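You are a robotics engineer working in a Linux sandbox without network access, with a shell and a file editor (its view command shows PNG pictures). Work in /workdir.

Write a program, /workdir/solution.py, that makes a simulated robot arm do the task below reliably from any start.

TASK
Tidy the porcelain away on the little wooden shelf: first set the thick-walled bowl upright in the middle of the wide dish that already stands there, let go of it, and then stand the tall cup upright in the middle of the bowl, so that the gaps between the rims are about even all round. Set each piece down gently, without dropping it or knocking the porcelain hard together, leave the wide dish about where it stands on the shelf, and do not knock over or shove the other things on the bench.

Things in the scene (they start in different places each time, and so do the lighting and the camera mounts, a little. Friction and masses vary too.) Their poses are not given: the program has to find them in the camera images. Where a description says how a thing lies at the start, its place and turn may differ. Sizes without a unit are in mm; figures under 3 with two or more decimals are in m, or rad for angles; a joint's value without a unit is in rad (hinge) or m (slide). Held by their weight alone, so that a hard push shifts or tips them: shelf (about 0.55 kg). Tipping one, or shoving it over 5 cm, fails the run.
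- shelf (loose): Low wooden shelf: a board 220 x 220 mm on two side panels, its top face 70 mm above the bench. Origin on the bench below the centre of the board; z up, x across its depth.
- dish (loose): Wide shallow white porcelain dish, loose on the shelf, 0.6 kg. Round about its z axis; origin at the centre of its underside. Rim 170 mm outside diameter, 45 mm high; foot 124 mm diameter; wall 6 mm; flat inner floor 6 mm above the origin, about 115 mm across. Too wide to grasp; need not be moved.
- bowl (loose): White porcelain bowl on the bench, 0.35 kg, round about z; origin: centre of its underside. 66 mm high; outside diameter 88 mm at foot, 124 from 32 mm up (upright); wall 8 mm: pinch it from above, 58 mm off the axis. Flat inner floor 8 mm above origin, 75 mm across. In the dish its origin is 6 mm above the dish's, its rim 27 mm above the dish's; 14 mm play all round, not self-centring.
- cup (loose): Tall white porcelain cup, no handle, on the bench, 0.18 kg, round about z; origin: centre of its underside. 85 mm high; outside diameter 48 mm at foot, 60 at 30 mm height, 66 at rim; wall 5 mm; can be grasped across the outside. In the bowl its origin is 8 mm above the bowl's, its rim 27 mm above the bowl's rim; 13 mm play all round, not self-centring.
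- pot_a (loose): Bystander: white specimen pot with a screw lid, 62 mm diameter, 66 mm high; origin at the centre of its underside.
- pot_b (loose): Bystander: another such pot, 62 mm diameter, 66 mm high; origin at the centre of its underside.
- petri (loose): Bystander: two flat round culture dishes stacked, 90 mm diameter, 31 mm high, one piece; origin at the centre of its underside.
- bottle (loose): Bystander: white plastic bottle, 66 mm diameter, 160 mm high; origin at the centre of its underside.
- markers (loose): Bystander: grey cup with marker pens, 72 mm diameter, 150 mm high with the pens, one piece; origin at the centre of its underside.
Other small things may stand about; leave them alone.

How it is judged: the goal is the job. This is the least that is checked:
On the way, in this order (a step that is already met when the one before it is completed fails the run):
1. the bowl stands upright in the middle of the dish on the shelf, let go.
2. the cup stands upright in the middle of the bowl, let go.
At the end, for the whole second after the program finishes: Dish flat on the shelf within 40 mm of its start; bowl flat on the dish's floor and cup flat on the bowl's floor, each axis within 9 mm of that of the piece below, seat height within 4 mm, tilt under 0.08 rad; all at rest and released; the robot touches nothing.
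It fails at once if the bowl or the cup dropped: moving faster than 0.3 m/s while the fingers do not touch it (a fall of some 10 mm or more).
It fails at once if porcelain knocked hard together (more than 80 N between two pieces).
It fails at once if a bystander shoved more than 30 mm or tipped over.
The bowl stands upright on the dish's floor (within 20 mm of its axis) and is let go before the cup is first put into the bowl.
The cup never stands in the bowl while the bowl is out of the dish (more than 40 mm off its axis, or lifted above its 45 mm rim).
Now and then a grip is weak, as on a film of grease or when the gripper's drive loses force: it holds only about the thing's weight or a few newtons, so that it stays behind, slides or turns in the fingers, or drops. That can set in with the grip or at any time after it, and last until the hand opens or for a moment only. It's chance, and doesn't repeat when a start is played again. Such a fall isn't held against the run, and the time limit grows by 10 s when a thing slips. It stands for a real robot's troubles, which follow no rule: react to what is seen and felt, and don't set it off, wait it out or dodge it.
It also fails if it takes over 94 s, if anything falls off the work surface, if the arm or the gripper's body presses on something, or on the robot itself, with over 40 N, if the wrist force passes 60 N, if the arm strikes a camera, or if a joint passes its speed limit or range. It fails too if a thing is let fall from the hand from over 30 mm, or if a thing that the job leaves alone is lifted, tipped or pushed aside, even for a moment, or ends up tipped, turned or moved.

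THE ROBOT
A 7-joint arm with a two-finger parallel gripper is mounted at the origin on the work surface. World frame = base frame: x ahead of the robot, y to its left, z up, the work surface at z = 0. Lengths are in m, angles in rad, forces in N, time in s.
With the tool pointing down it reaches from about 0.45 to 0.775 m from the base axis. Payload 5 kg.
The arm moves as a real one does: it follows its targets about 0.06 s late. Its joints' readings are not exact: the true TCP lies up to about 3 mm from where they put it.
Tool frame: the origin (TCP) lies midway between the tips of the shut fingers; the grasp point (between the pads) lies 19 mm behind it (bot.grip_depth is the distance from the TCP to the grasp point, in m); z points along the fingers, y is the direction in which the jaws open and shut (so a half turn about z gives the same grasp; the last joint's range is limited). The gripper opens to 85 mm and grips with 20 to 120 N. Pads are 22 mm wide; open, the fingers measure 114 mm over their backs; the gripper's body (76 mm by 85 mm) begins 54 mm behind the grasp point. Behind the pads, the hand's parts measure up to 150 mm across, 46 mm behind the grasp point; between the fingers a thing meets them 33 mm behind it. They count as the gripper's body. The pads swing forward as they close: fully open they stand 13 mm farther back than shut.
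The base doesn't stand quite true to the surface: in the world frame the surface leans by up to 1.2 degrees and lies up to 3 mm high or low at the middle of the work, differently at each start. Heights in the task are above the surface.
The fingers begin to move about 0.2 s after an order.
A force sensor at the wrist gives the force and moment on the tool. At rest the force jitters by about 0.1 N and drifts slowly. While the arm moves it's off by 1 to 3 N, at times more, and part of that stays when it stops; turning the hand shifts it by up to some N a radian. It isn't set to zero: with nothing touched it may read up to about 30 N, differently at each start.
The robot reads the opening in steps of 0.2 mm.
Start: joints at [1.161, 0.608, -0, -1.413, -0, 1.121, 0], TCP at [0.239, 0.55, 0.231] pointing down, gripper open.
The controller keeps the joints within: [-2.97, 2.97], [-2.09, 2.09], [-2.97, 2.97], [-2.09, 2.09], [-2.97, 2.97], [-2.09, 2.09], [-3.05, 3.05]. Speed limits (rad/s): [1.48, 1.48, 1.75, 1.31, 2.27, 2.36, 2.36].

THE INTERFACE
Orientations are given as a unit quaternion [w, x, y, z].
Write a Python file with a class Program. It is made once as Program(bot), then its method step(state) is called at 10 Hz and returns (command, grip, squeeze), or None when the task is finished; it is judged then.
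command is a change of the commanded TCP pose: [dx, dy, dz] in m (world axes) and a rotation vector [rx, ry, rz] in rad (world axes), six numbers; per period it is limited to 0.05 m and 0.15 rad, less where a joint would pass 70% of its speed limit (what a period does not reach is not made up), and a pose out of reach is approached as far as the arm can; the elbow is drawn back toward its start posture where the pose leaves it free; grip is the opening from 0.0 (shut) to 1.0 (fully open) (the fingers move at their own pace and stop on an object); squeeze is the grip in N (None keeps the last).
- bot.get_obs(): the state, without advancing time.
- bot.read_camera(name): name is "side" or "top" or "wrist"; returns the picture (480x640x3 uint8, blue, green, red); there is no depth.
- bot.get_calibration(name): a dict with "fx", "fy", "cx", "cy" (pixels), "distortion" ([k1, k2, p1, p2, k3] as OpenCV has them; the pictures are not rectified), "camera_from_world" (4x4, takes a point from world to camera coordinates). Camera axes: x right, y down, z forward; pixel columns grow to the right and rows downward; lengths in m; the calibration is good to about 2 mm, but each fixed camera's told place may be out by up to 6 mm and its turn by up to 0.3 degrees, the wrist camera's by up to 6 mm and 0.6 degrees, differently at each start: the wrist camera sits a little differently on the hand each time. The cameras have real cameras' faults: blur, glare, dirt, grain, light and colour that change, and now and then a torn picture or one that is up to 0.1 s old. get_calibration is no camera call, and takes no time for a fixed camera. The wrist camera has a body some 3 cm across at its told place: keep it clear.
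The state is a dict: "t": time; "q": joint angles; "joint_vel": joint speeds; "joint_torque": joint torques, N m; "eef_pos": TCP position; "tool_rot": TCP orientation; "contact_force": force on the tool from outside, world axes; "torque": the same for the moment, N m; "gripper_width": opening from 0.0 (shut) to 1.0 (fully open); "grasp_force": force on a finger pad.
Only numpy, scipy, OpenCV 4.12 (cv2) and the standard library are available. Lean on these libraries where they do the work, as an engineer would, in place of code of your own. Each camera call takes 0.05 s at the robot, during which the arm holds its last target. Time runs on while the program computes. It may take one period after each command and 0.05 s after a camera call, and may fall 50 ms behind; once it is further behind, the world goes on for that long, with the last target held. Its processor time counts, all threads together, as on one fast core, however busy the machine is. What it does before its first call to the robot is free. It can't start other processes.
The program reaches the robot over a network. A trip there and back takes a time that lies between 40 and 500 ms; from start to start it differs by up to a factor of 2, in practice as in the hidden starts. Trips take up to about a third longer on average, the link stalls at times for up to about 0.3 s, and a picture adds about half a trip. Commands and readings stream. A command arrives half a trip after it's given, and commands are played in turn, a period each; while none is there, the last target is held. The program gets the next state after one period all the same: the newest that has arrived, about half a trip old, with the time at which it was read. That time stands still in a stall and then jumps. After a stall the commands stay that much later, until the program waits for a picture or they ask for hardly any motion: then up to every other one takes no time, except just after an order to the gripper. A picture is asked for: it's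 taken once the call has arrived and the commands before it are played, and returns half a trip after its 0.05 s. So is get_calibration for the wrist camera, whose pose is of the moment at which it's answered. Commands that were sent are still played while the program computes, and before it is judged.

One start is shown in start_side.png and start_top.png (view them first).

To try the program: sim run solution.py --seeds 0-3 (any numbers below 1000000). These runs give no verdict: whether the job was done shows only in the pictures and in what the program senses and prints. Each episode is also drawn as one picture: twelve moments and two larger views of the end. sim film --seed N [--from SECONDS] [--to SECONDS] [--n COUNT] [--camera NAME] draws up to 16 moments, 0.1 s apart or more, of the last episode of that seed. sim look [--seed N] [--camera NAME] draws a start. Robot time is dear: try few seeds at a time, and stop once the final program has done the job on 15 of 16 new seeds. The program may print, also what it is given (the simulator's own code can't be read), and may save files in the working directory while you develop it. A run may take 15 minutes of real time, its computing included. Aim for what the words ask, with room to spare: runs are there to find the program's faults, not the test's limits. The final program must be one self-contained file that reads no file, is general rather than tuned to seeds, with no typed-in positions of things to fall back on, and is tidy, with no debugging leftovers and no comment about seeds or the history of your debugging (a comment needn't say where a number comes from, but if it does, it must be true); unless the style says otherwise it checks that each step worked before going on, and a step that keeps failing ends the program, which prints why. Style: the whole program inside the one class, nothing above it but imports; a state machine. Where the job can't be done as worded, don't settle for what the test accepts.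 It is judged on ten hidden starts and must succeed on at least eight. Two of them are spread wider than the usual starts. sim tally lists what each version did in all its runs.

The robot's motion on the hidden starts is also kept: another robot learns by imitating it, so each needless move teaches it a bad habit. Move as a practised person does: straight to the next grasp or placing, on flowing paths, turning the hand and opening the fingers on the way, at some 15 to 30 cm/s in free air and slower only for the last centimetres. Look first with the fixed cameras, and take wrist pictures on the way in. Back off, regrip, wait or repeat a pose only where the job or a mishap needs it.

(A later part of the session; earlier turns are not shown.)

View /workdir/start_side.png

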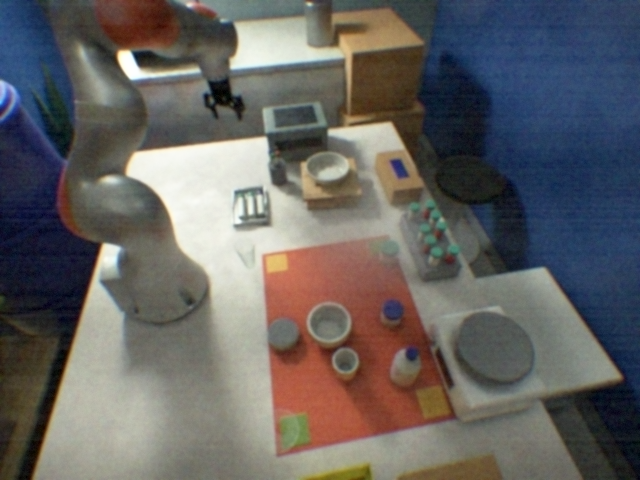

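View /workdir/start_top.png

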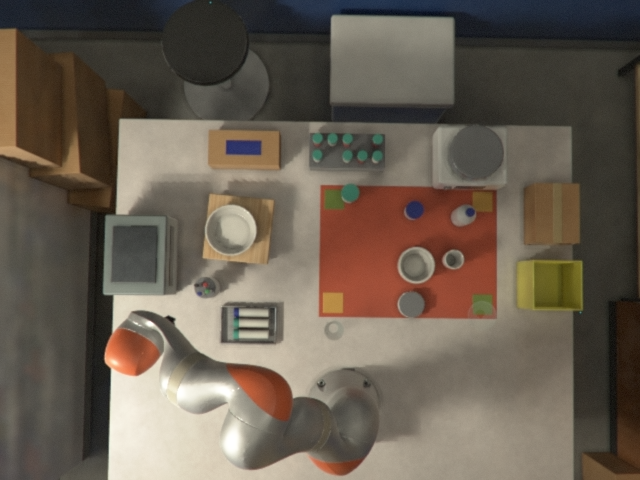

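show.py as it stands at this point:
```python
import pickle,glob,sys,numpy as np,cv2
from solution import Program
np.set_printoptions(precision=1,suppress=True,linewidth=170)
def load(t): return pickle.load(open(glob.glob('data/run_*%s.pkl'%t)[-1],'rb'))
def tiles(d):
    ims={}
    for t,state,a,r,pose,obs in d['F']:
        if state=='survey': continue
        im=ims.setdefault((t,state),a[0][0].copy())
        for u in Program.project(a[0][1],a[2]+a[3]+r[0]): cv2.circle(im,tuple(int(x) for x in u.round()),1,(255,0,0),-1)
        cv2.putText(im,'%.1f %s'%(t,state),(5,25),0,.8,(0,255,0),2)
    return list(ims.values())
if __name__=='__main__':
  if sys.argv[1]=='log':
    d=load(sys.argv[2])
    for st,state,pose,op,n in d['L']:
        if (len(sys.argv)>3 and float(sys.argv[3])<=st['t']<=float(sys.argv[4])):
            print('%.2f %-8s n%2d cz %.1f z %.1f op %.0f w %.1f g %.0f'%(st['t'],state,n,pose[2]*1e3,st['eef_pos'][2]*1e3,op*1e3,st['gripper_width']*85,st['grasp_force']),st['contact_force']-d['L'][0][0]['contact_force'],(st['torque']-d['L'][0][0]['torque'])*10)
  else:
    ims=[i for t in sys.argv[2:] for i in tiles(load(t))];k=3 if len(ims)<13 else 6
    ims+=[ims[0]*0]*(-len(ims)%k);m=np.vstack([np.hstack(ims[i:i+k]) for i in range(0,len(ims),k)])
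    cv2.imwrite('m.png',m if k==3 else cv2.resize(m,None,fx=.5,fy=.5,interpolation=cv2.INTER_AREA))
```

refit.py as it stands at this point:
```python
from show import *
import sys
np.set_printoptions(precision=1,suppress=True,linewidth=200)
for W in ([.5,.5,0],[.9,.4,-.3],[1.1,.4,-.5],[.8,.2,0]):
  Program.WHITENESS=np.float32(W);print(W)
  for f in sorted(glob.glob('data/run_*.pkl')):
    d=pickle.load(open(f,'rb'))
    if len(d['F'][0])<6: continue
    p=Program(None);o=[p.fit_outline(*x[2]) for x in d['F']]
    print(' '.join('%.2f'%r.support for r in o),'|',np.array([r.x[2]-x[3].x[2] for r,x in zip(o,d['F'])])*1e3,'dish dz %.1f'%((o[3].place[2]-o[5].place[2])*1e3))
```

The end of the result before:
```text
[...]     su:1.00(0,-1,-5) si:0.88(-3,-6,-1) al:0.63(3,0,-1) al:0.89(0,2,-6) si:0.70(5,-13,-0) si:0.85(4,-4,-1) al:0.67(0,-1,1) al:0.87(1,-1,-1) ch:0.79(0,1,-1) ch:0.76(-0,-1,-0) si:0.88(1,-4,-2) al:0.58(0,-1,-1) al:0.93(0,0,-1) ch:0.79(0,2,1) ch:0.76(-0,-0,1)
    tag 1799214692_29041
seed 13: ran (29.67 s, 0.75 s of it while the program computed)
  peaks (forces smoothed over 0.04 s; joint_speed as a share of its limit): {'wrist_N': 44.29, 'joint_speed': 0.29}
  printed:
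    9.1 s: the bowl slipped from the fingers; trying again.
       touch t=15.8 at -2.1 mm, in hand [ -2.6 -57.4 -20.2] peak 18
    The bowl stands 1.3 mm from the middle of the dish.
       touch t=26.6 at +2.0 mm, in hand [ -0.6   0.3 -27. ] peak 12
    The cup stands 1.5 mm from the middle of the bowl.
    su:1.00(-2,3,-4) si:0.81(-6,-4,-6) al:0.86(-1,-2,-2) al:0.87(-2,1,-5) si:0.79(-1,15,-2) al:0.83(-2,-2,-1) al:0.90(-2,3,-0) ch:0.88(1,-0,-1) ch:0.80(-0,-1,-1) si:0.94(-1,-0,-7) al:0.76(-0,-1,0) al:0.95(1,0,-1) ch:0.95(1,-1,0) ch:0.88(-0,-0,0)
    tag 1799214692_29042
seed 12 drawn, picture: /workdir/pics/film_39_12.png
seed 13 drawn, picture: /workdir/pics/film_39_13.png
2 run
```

```bash
cd /workdir; sim film --seed 2 --from 57 --to 63 --n 16 --camera wrist; sim film --seed 2 --from 21.5 --to 29 --n 16 --camera wrist; python3 show.py log 29042 8.5 11.5;  python3 show.py log 29041 10.8 13; ls -t pics | head -2
```

```text
picture: /workdir/pics/part_1_2.png
picture: /workdir/pics/part_2_2.png
8.66 touch    n 6 cz 177.5 z 188.0 op 0 w 14.0 g 0 [1.  0.6 0. ] [ 0.8  0.7 -2.2]
8.75 touch    n 5 cz 164.3 z 187.1 op 0 w 14.0 g 0 [ 0.7 -0.1  1.1] [ 0.6  0.9 -2.3]
8.84 touch    n 4 cz 148.4 z 184.3 op 0 w 14.0 g 0 [0.5 0.1 2.3] [ 0.6  0.8 -2.4]
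8.95 touch    n 3 cz 137.4 z 176.4 op 0 w 3.2 g 0 [-0.4  0.2  2.3] [ 0.7  0.8 -2.1]
9.05 approach n 2 cz 137.4 z 163.7 op 36 w 0.0 g 0 [1.  1.  1.3] [ 1.   0.8 -2.4]
9.17 approach n 1 cz 137.4 z 146.2 op 36 w 0.0 g 0 [ 0.5  0.4 -1.1] [ 0.7  0.9 -2.3]
9.27 approach n 0 cz 137.4 z 138.5 op 36 w 0.0 g 19 [ 3.  -9.1 35.6] [-18.8  -3.5  -2. ]
9.37 sight    n 7 cz 140.0 z 138.6 op 36 w 0.0 g 15 [ 0.5 -6.2 29. ] [-13.6   0.9  -1.9]
9.47 sight    n 6 cz 148.0 z 139.1 op 36 w 8.2 g 23 [  5.9 -12.4  46.9] [-23.9  -7.6  -1.9]
9.54 sight    n 5 cz 161.4 z 139.3 op 36 w 19.3 g 15 [  5.7 -10.4  29.8] [-18.1  -8.   -1.4]
9.66 sight    n 4 cz 178.7 z 141.4 op 36 w 35.5 g 0 [ 0.2  0.7 -2. ] [ 0.8  1.1 -2.4]
9.77 sight    n 3 cz 187.4 z 150.8 op 36 w 35.9 g 0 [ 0.6  0.7 -0.4] [ 0.6  0.8 -2.4]
9.87 sight    n 2 cz 187.4 z 165.0 op 36 w 35.9 g 0 [ 0.6  0.2 -0.5] [ 0.7  0.9 -2.3]
9.97 sight    n 1 cz 187.4 z 180.6 op 36 w 35.9 g 0 [0.6 0.2 2.6] [ 0.7  0.6 -2.2]
10.03 sight    n 0 cz 187.4 z 186.4 op 36 w 35.9 g 0 [0.3 1.  3.7] [ 0.7  0.8 -2.1]
10.17 grasp    n 8 cz 185.5 z 187.6 op 36 w 35.9 g 0 [ 0.8  0.7 -0.2] [ 0.7  0.7 -2.1]
10.55 grasp    n 7 cz 179.4 z 187.5 op 36 w 35.9 g 0 [0.3 0.6 0.1] [ 0.6  0.7 -2. ]
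10.65 grasp    n 6 cz 168.6 z 186.8 op 36 w 35.9 g 0 [0.4 0.2 0.5] [ 0.6  0.6 -2. ]
10.75 grasp    n 5 cz 152.7 z 183.3 op 36 w 35.9 g 0 [0.7 0.2 0.3] [ 0.5  0.6 -2. ]
10.84 grasp    n 4 cz 138.8 z 176.4 op 36 w 35.9 g 0 [1.  0.3 0.8] [ 0.4  0.7 -2. ]
10.88 grasp    n 3 cz 129.7 z 171.9 op 36 w 35.9 g 0 [0.1 0.5 0.9] [ 0.6  0.8 -2. ]
11.04 grasp    n 2 cz 123.4 z 152.5 op 36 w 35.9 g 0 [-1.   1.4 -2.2] [ 0.9  1.6 -2. ]
11.15 grasp    n 1 cz 117.3 z 142.0 op 0 w 35.9 g 0 [ 1.1  0.7 -1.3] [ 0.7  0.6 -2. ]
11.26 grasp    n 0 cz 114.9 z 130.8 op 0 w 35.9 g 0 [1.1 1.1 0.1] [ 0.5  0.8 -2. ]
11.35 grasp    n 0 cz 114.9 z 124.6 op 0 w 35.9 g 0 [0.8 0.4 0.3] [ 0.6  0.7 -2. ]
11.46 grasp    n 0 cz 114.9 z 118.2 op 0 w 35.9 g 0 [ 0.6  0.8 -1. ] [ 0.7  0.6 -2.1]
10.85 grasp    n 4 cz 144.4 z 180.3 op 36 w 35.9 g 0 [-0.5  0.   0.3] [0.  0.2 2.2]
10.95 grasp    n 3 cz 132.1 z 170.7 op 36 w 35.9 g 0 [-0.4  1.5  1.5] [-0.2  0.3  2. ]
11.05 grasp    n 2 cz 124.7 z 155.5 op 36 w 35.9 g 0 [ 0.7 -0.5  0.5] [-0.5  0.2  1.7]
11.14 grasp    n 1 cz 117.8 z 140.8 op 0 w 35.9 g 0 [-0.1 -0.6 -0.6] [-0.3  0.1  2.2]
11.22 grasp    n 0 cz 114.8 z 131.4 op 0 w 35.9 g 0 [-0.5 -0.1 -1. ] [-0.3  0.3  2.1]
11.35 grasp    n 0 cz 114.8 z 122.1 op 0 w 35.9 g 0 [-0.9  0.5 -0.1] [-0.1  0.3  2.1]
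11.44 grasp    n 0 cz 114.8 z 116.9 op 0 w 35.9 g 0 [-0.8 -0.1 -0.1] [-0.3  0.4  2. ]
11.54 grasp    n 0 cz 114.8 z 114.8 op 0 w 26.5 g 0 [-0.2  0.3 -0.1] [-0.3  0.5  1.8]
11.64 grasp    n 0 cz 114.8 z 114.8 op 0 w 11.6 g 3 [-1.5  3.4  0.9] [8.  4.8 2.5]
11.75 align    n 8 cz 117.4 z 114.8 op 0 w 8.8 g 43 [-1.4  0.3  0.3] [-2.2  0.8  1.5]
11.82 align    n 7 cz 125.1 z 114.8 op 0 w 8.8 g 43 [-0.6  0.5  0.2] [-2.2  0.2  1.8]
11.95 align    n 6 cz 138.0 z 115.4 op 0 w 7.1 g 43 [-0.6  0.5 -3.9] [-2.4 -0.8  1.9]
12.05 align    n 5 cz 156.0 z 118.9 op 0 w 7.1 g 39 [-0.8  0.1 -4.6] [-2.2 -0.7  2. ]
12.15 align    n 4 cz 174.0 z 127.7 op 0 w 6.8 g 39 [-0.4  0.1 -3.3] [-1.4 -0.3  1.9]
12.24 align    n 3 cz 182.2 z 140.3 op 0 w 6.0 g 39 [-1.4  0.1 -3.6] [-0.2  0.4  2. ]
12.34 approach n 2 cz 187.2 z 158.2 op 36 w 0.0 g 0 [-0.3 -0.1 -0.7] [-0.7 -0.   2. ]
12.43 approach n 1 cz 189.7 z 173.7 op 36 w 0.0 g 0 [-0.9 -1.   2.5] [-1.2  0.2  1.8]
12.53 approach n 0 cz 190.5 z 181.9 op 36 w 0.0 g 0 [-0.3  2.   1.3] [0.3 0.2 2. ]
12.65 sight    n 5 cz 190.5 z 187.8 op 36 w 0.0 g 0 [-0.4  0.8  0.6] [-0.4  0.2  1.7]
12.75 sight    n 4 cz 190.5 z 189.9 op 36 w 8.3 g 0 [-0.8  0.7  0.6] [-0.2  0.   1.6]
12.85 sight    n 3 cz 190.4 z 190.6 op 36 w 23.1 g 0 [-1.   0.3  0.5] [-0.4  0.2  1.5]
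12.88 sight    n 2 cz 188.3 z 190.6 op 36 w 26.8 g 0 [-0.6  0.7  0.4] [-0.6  0.2  1.7]
part_2_2.png
part_1_2.png
```

View /workdir/pics/part_1_2.png

View /workdir/pics/part_2_2.png

View /workdir/pics/film_36_2.png

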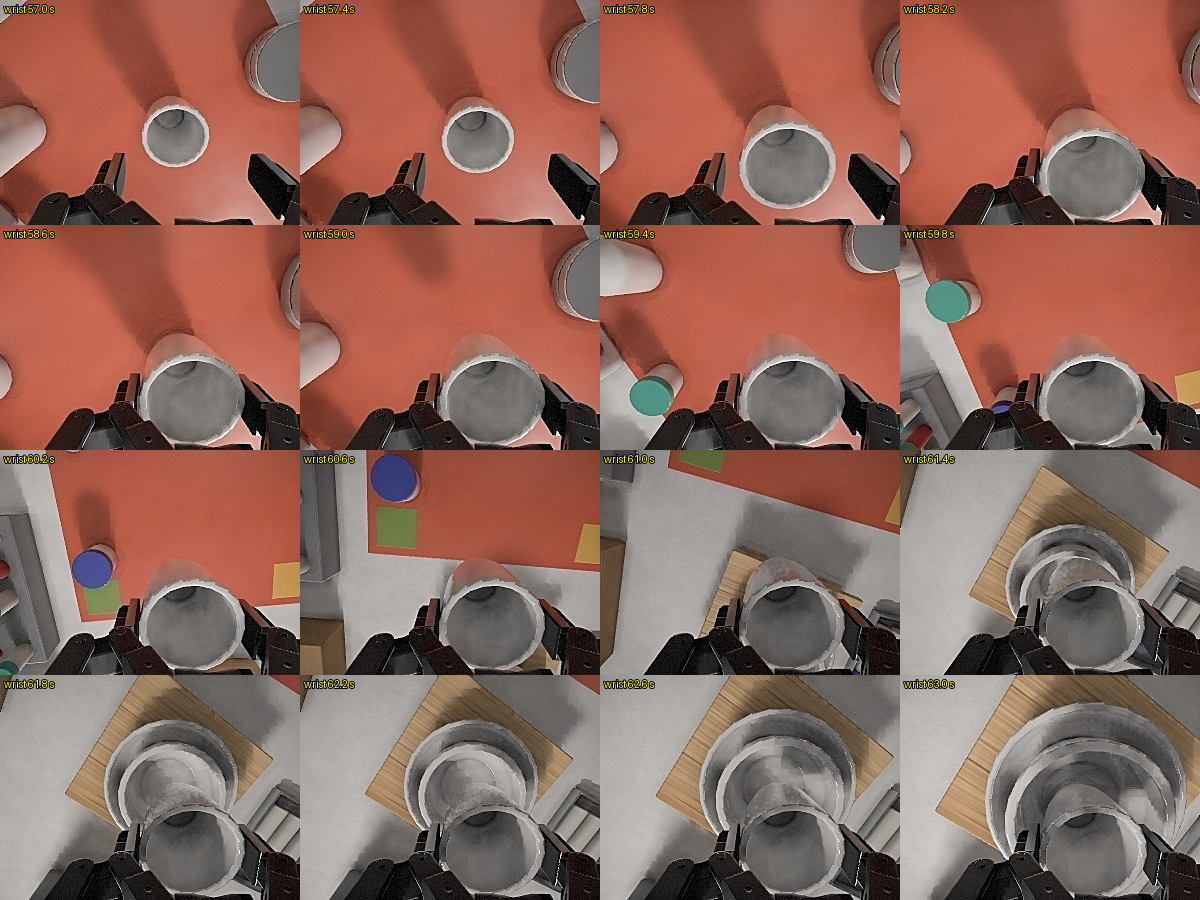

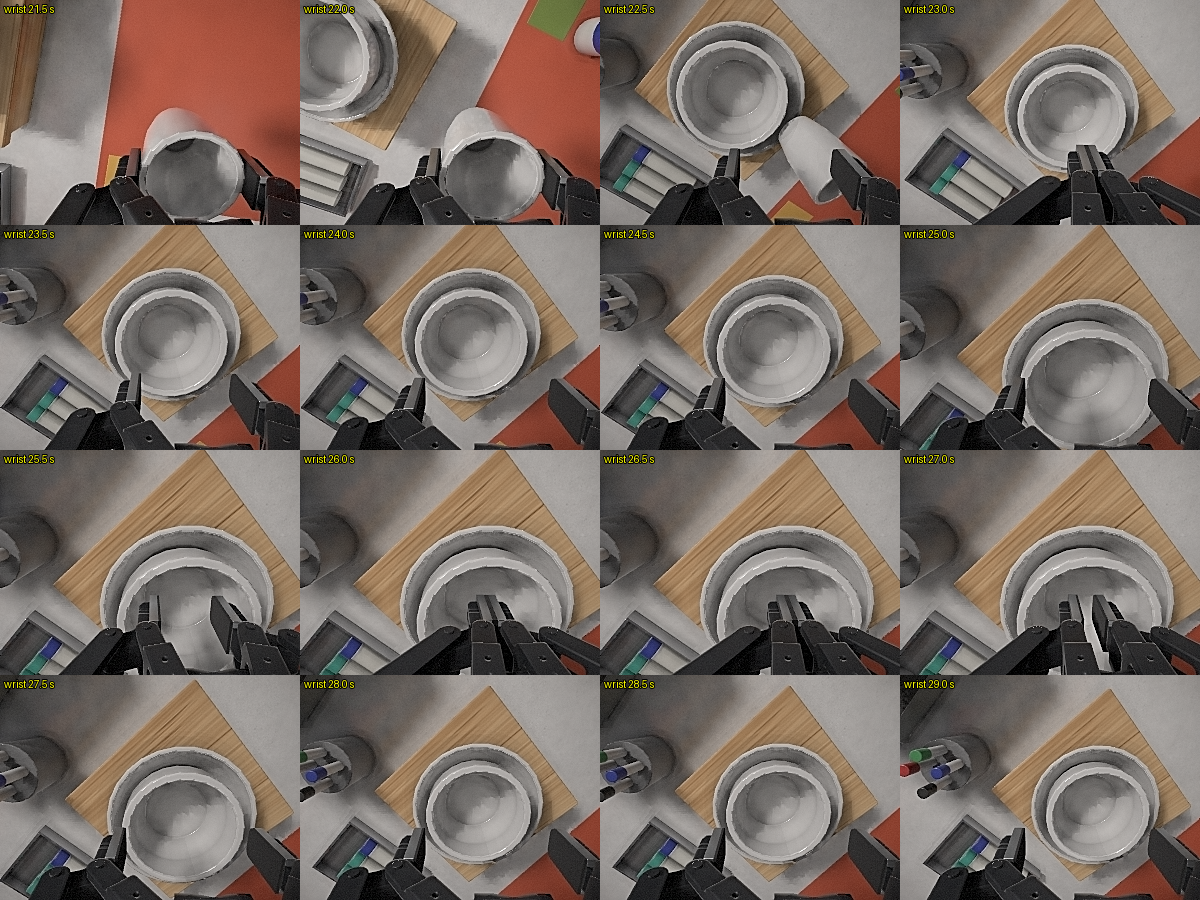

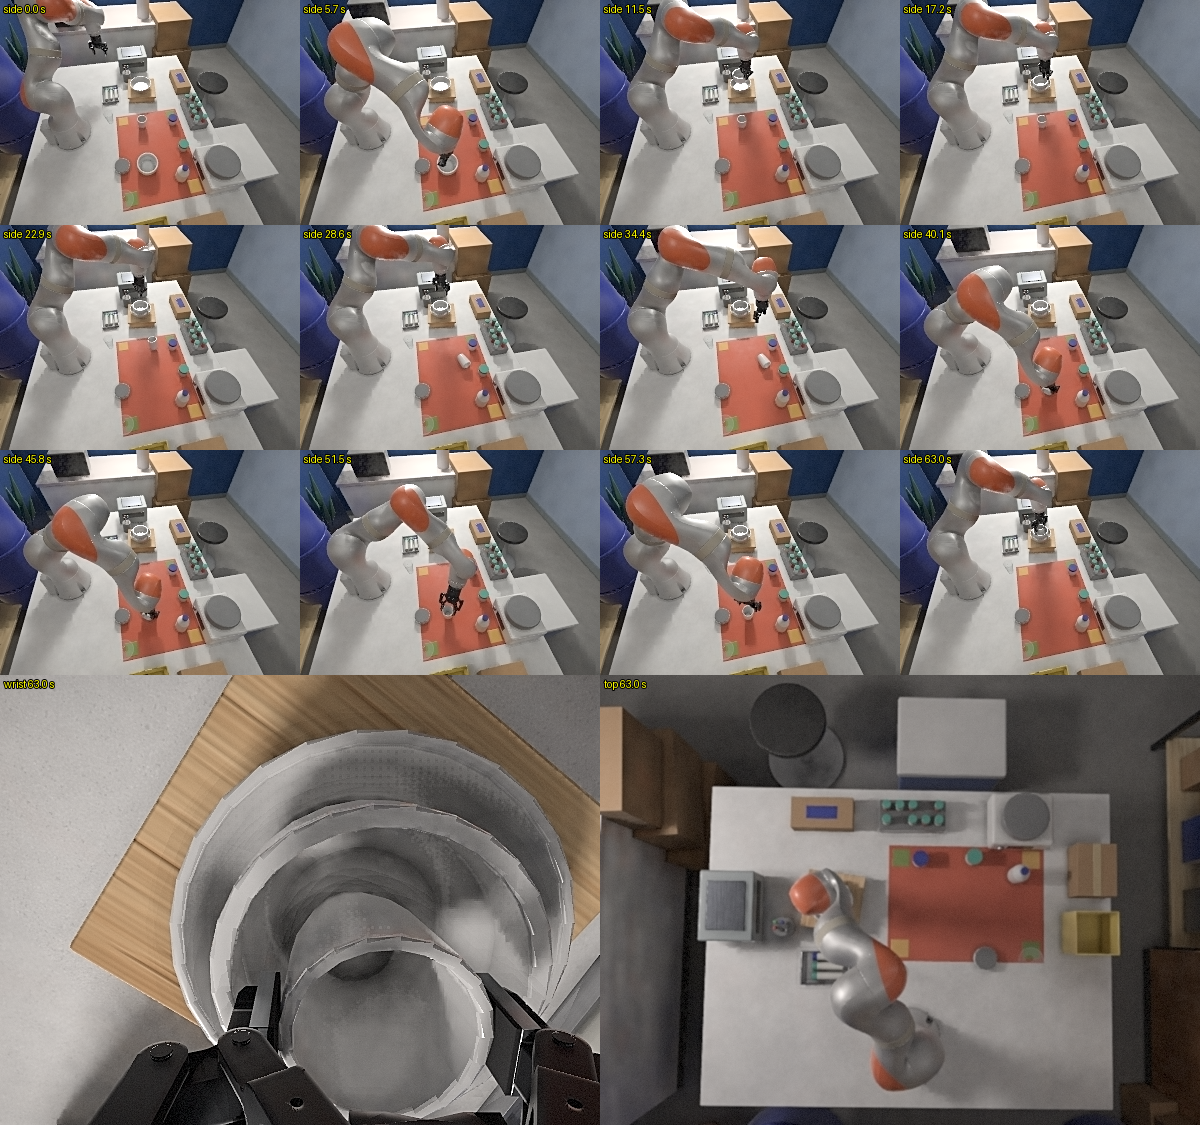

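```bash
cd /workdir; cat > hz.py <<'E'
from show import *
np.set_printoptions(precision=1,suppress=True,linewidth=200)
p=Program(None);rows={'bowl':[],'cup':[]};ims=[];fp=[]
for f in sorted(glob.glob('data/run_*.pkl')):
    d=pickle.load(open(f,'rb'))
    if len(d['F'][0])<6: continue
    E=[]
    for t,state,a,r,pose,obs in d['F']:
        if state=='survey': continue
        view,org,pts=((a[0],a[1]),a[3],a[4]) if len(a)==8 else (a[0],a[2],a[3])
        pc=min((p.dish,p.bowl,p.cup),key=lambda k:abs(k.outer-np.linalg.norm(pts[0])))
        pl=r.place if len(a)==8 else org+r[0]
        E.append((t,state,pc,pl,np.r_[pose,0][:5],obs,view))
    for i,e in enumerate(E):
        if e[1]=='check' and e[2] is p.dish:
            p.pose,p.obs=e[4],e[5];m=p.fit_outline;p.fit_outline=lambda *a:(fp.append((r:=m(*a))[1]),r)[1]
            p.measure_rim(e[6],p.cup,E[i-1][3]+[0,0,.027],p.ROUGH);del p.fit_outline
        if e[1]=='align' and E[i-1][1]=='sight' and i+3<len(E) and E[i+2][1]=='check':
            L=[l for l in d['L'] if e[0]<l[0]['t']<E[i+2][0] and l[1]=='release']
            if not L: continue
            zc=L[0][2][2];pc=e[2];b=pc.base;up=b.floor-b.height+pc.height
            held=e[3][2]-e[4][2];prev=[x for x in E[:i] if x[1]=='check' and x[2] is b]
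            nom=-pc.grip[2]
            rows[pc.name].append(np.array([held,zc+held-up-E[i+1][3][2],zc+nom-up-E[i+1][3][2],zc+nom-up-(prev[-1][3][2] if prev else np.nan),zc+nom-up-E[i+3][3][2],E[i+2][3][2]-zc])*1e3)
            if pc is p.cup:
                im=e[6][0].copy()
                for u in p.project(e[6][1],e[3]+np.vstack([p.circle(40)*.033,p.circle(40)*.028])): cv2.circle(im,tuple(int(x) for x in u.round()),1,(255,0,0),-1)
                cv2.putText(im,'%.1f'%(held*1e3),(260,225),0,.8,(0,255,0),2);ims.append(im[200:,250:610])
for k,v in rows.items(): print(k,'held, err(meas), err(nom), err(nom,prev check), err(nom,later check), rim above tcp after');print(np.array(v));print(np.mean(v,0),np.std(v,0))
print(np.sort(fp).round(2).tolist())
k=5;ims+=[ims[0]*0]*(-len(ims)%k);cv2.imwrite('m.png',np.vstack([np.hstack(ims[i:i+k]) for i in range(0,len(ims),k)]))
E
python3 hz.py
```

View /workdir/m.png

```text
bowl held, err(meas), err(nom), err(nom,prev check), err(nom,later check), rim above tcp after
[[19.4 -0.3  1.3  nan  0.2 20.3]
 [19.1 -4.4 -2.4  nan  0.3 19.8]
 [19.6 -3.2 -1.9  nan  0.  20.1]
 [20.  -2.7 -1.8  nan -0.7 21.5]
 [17.7 -1.2  2.1  nan  2.9 17.5]
 [17.7 -1.3  2.   nan  2.9 18.1]
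 [14.  -3.3  3.7  nan  4.8 15.8]
 [19.2 -3.1 -1.3  nan -0.2 20.9]
 [17.8 -0.2  2.9  nan  4.9 15. ]
 [19.6 -2.4 -1.   nan -1.  21.6]
 [19.1 -2.4 -0.5  nan -0.5 20.3]
 [18.1 -2.5  0.4  nan  2.2 18.3]
 [19.5 -2.8 -1.3  nan  0.2 21.2]
 [19.1 -4.7 -2.8  nan -0.5 21.2]
 [19.3 -3.9 -2.2  nan -0.5 20.9]
 [21.7 -0.2 -0.9  nan -0.8 21.2]
 [20.2 -2.2 -1.3  nan -0.3 21.6]]
[18.9 -2.4 -0.3  nan  0.8 19.7] [1.6 1.3 1.9 nan 1.9 2. ]
cup held, err(meas), err(nom), err(nom,prev check), err(nom,later check), rim above tcp after
[[26.6  1.   1.4 -1.2  1.1 26.1]
 [24.2  0.5  3.3  2.8  3.8 22.8]
 [28.9  1.3 -0.7 -2.2 -0.6 27.8]
 [27.2  1.3  1.2 -1.3  0.8 26.4]
 [26.8  2.3  2.5  1.8  1.7 24.7]
 [22.5 -2.9  1.6 -1.4 -0.1 26.1]
 [27.3  2.3  2.  -0.4  1.6 25.2]
 [26.5  0.2  0.7 -0.4  0.  25.8]
 [26.8  0.5  0.6  0.1  0.5 25.9]
 [29.2  1.  -1.2 -1.1 -2.2 27.7]
 [26.3 -0.6  0.1 -1.2  0.7 26.6]
 [22.7 -4.2  0.1 -2.1 -0.1 26.8]
 [26.   1.   2.   0.9  1.1 26.2]
 [27.   1.8  1.8  0.5  1.3 25.3]]
[26.3  0.4  1.1 -0.4  0.7 26. ] [1.9 1.8 1.2 1.4 1.3 1.2]
[0.16, 0.17, 0.17, 0.17, 0.2, 0.21, 0.22, 0.23, 0.25, 0.27, 0.29, 0.33, 0.35, 0.42, 0.47, 0.47, 0.51]
```

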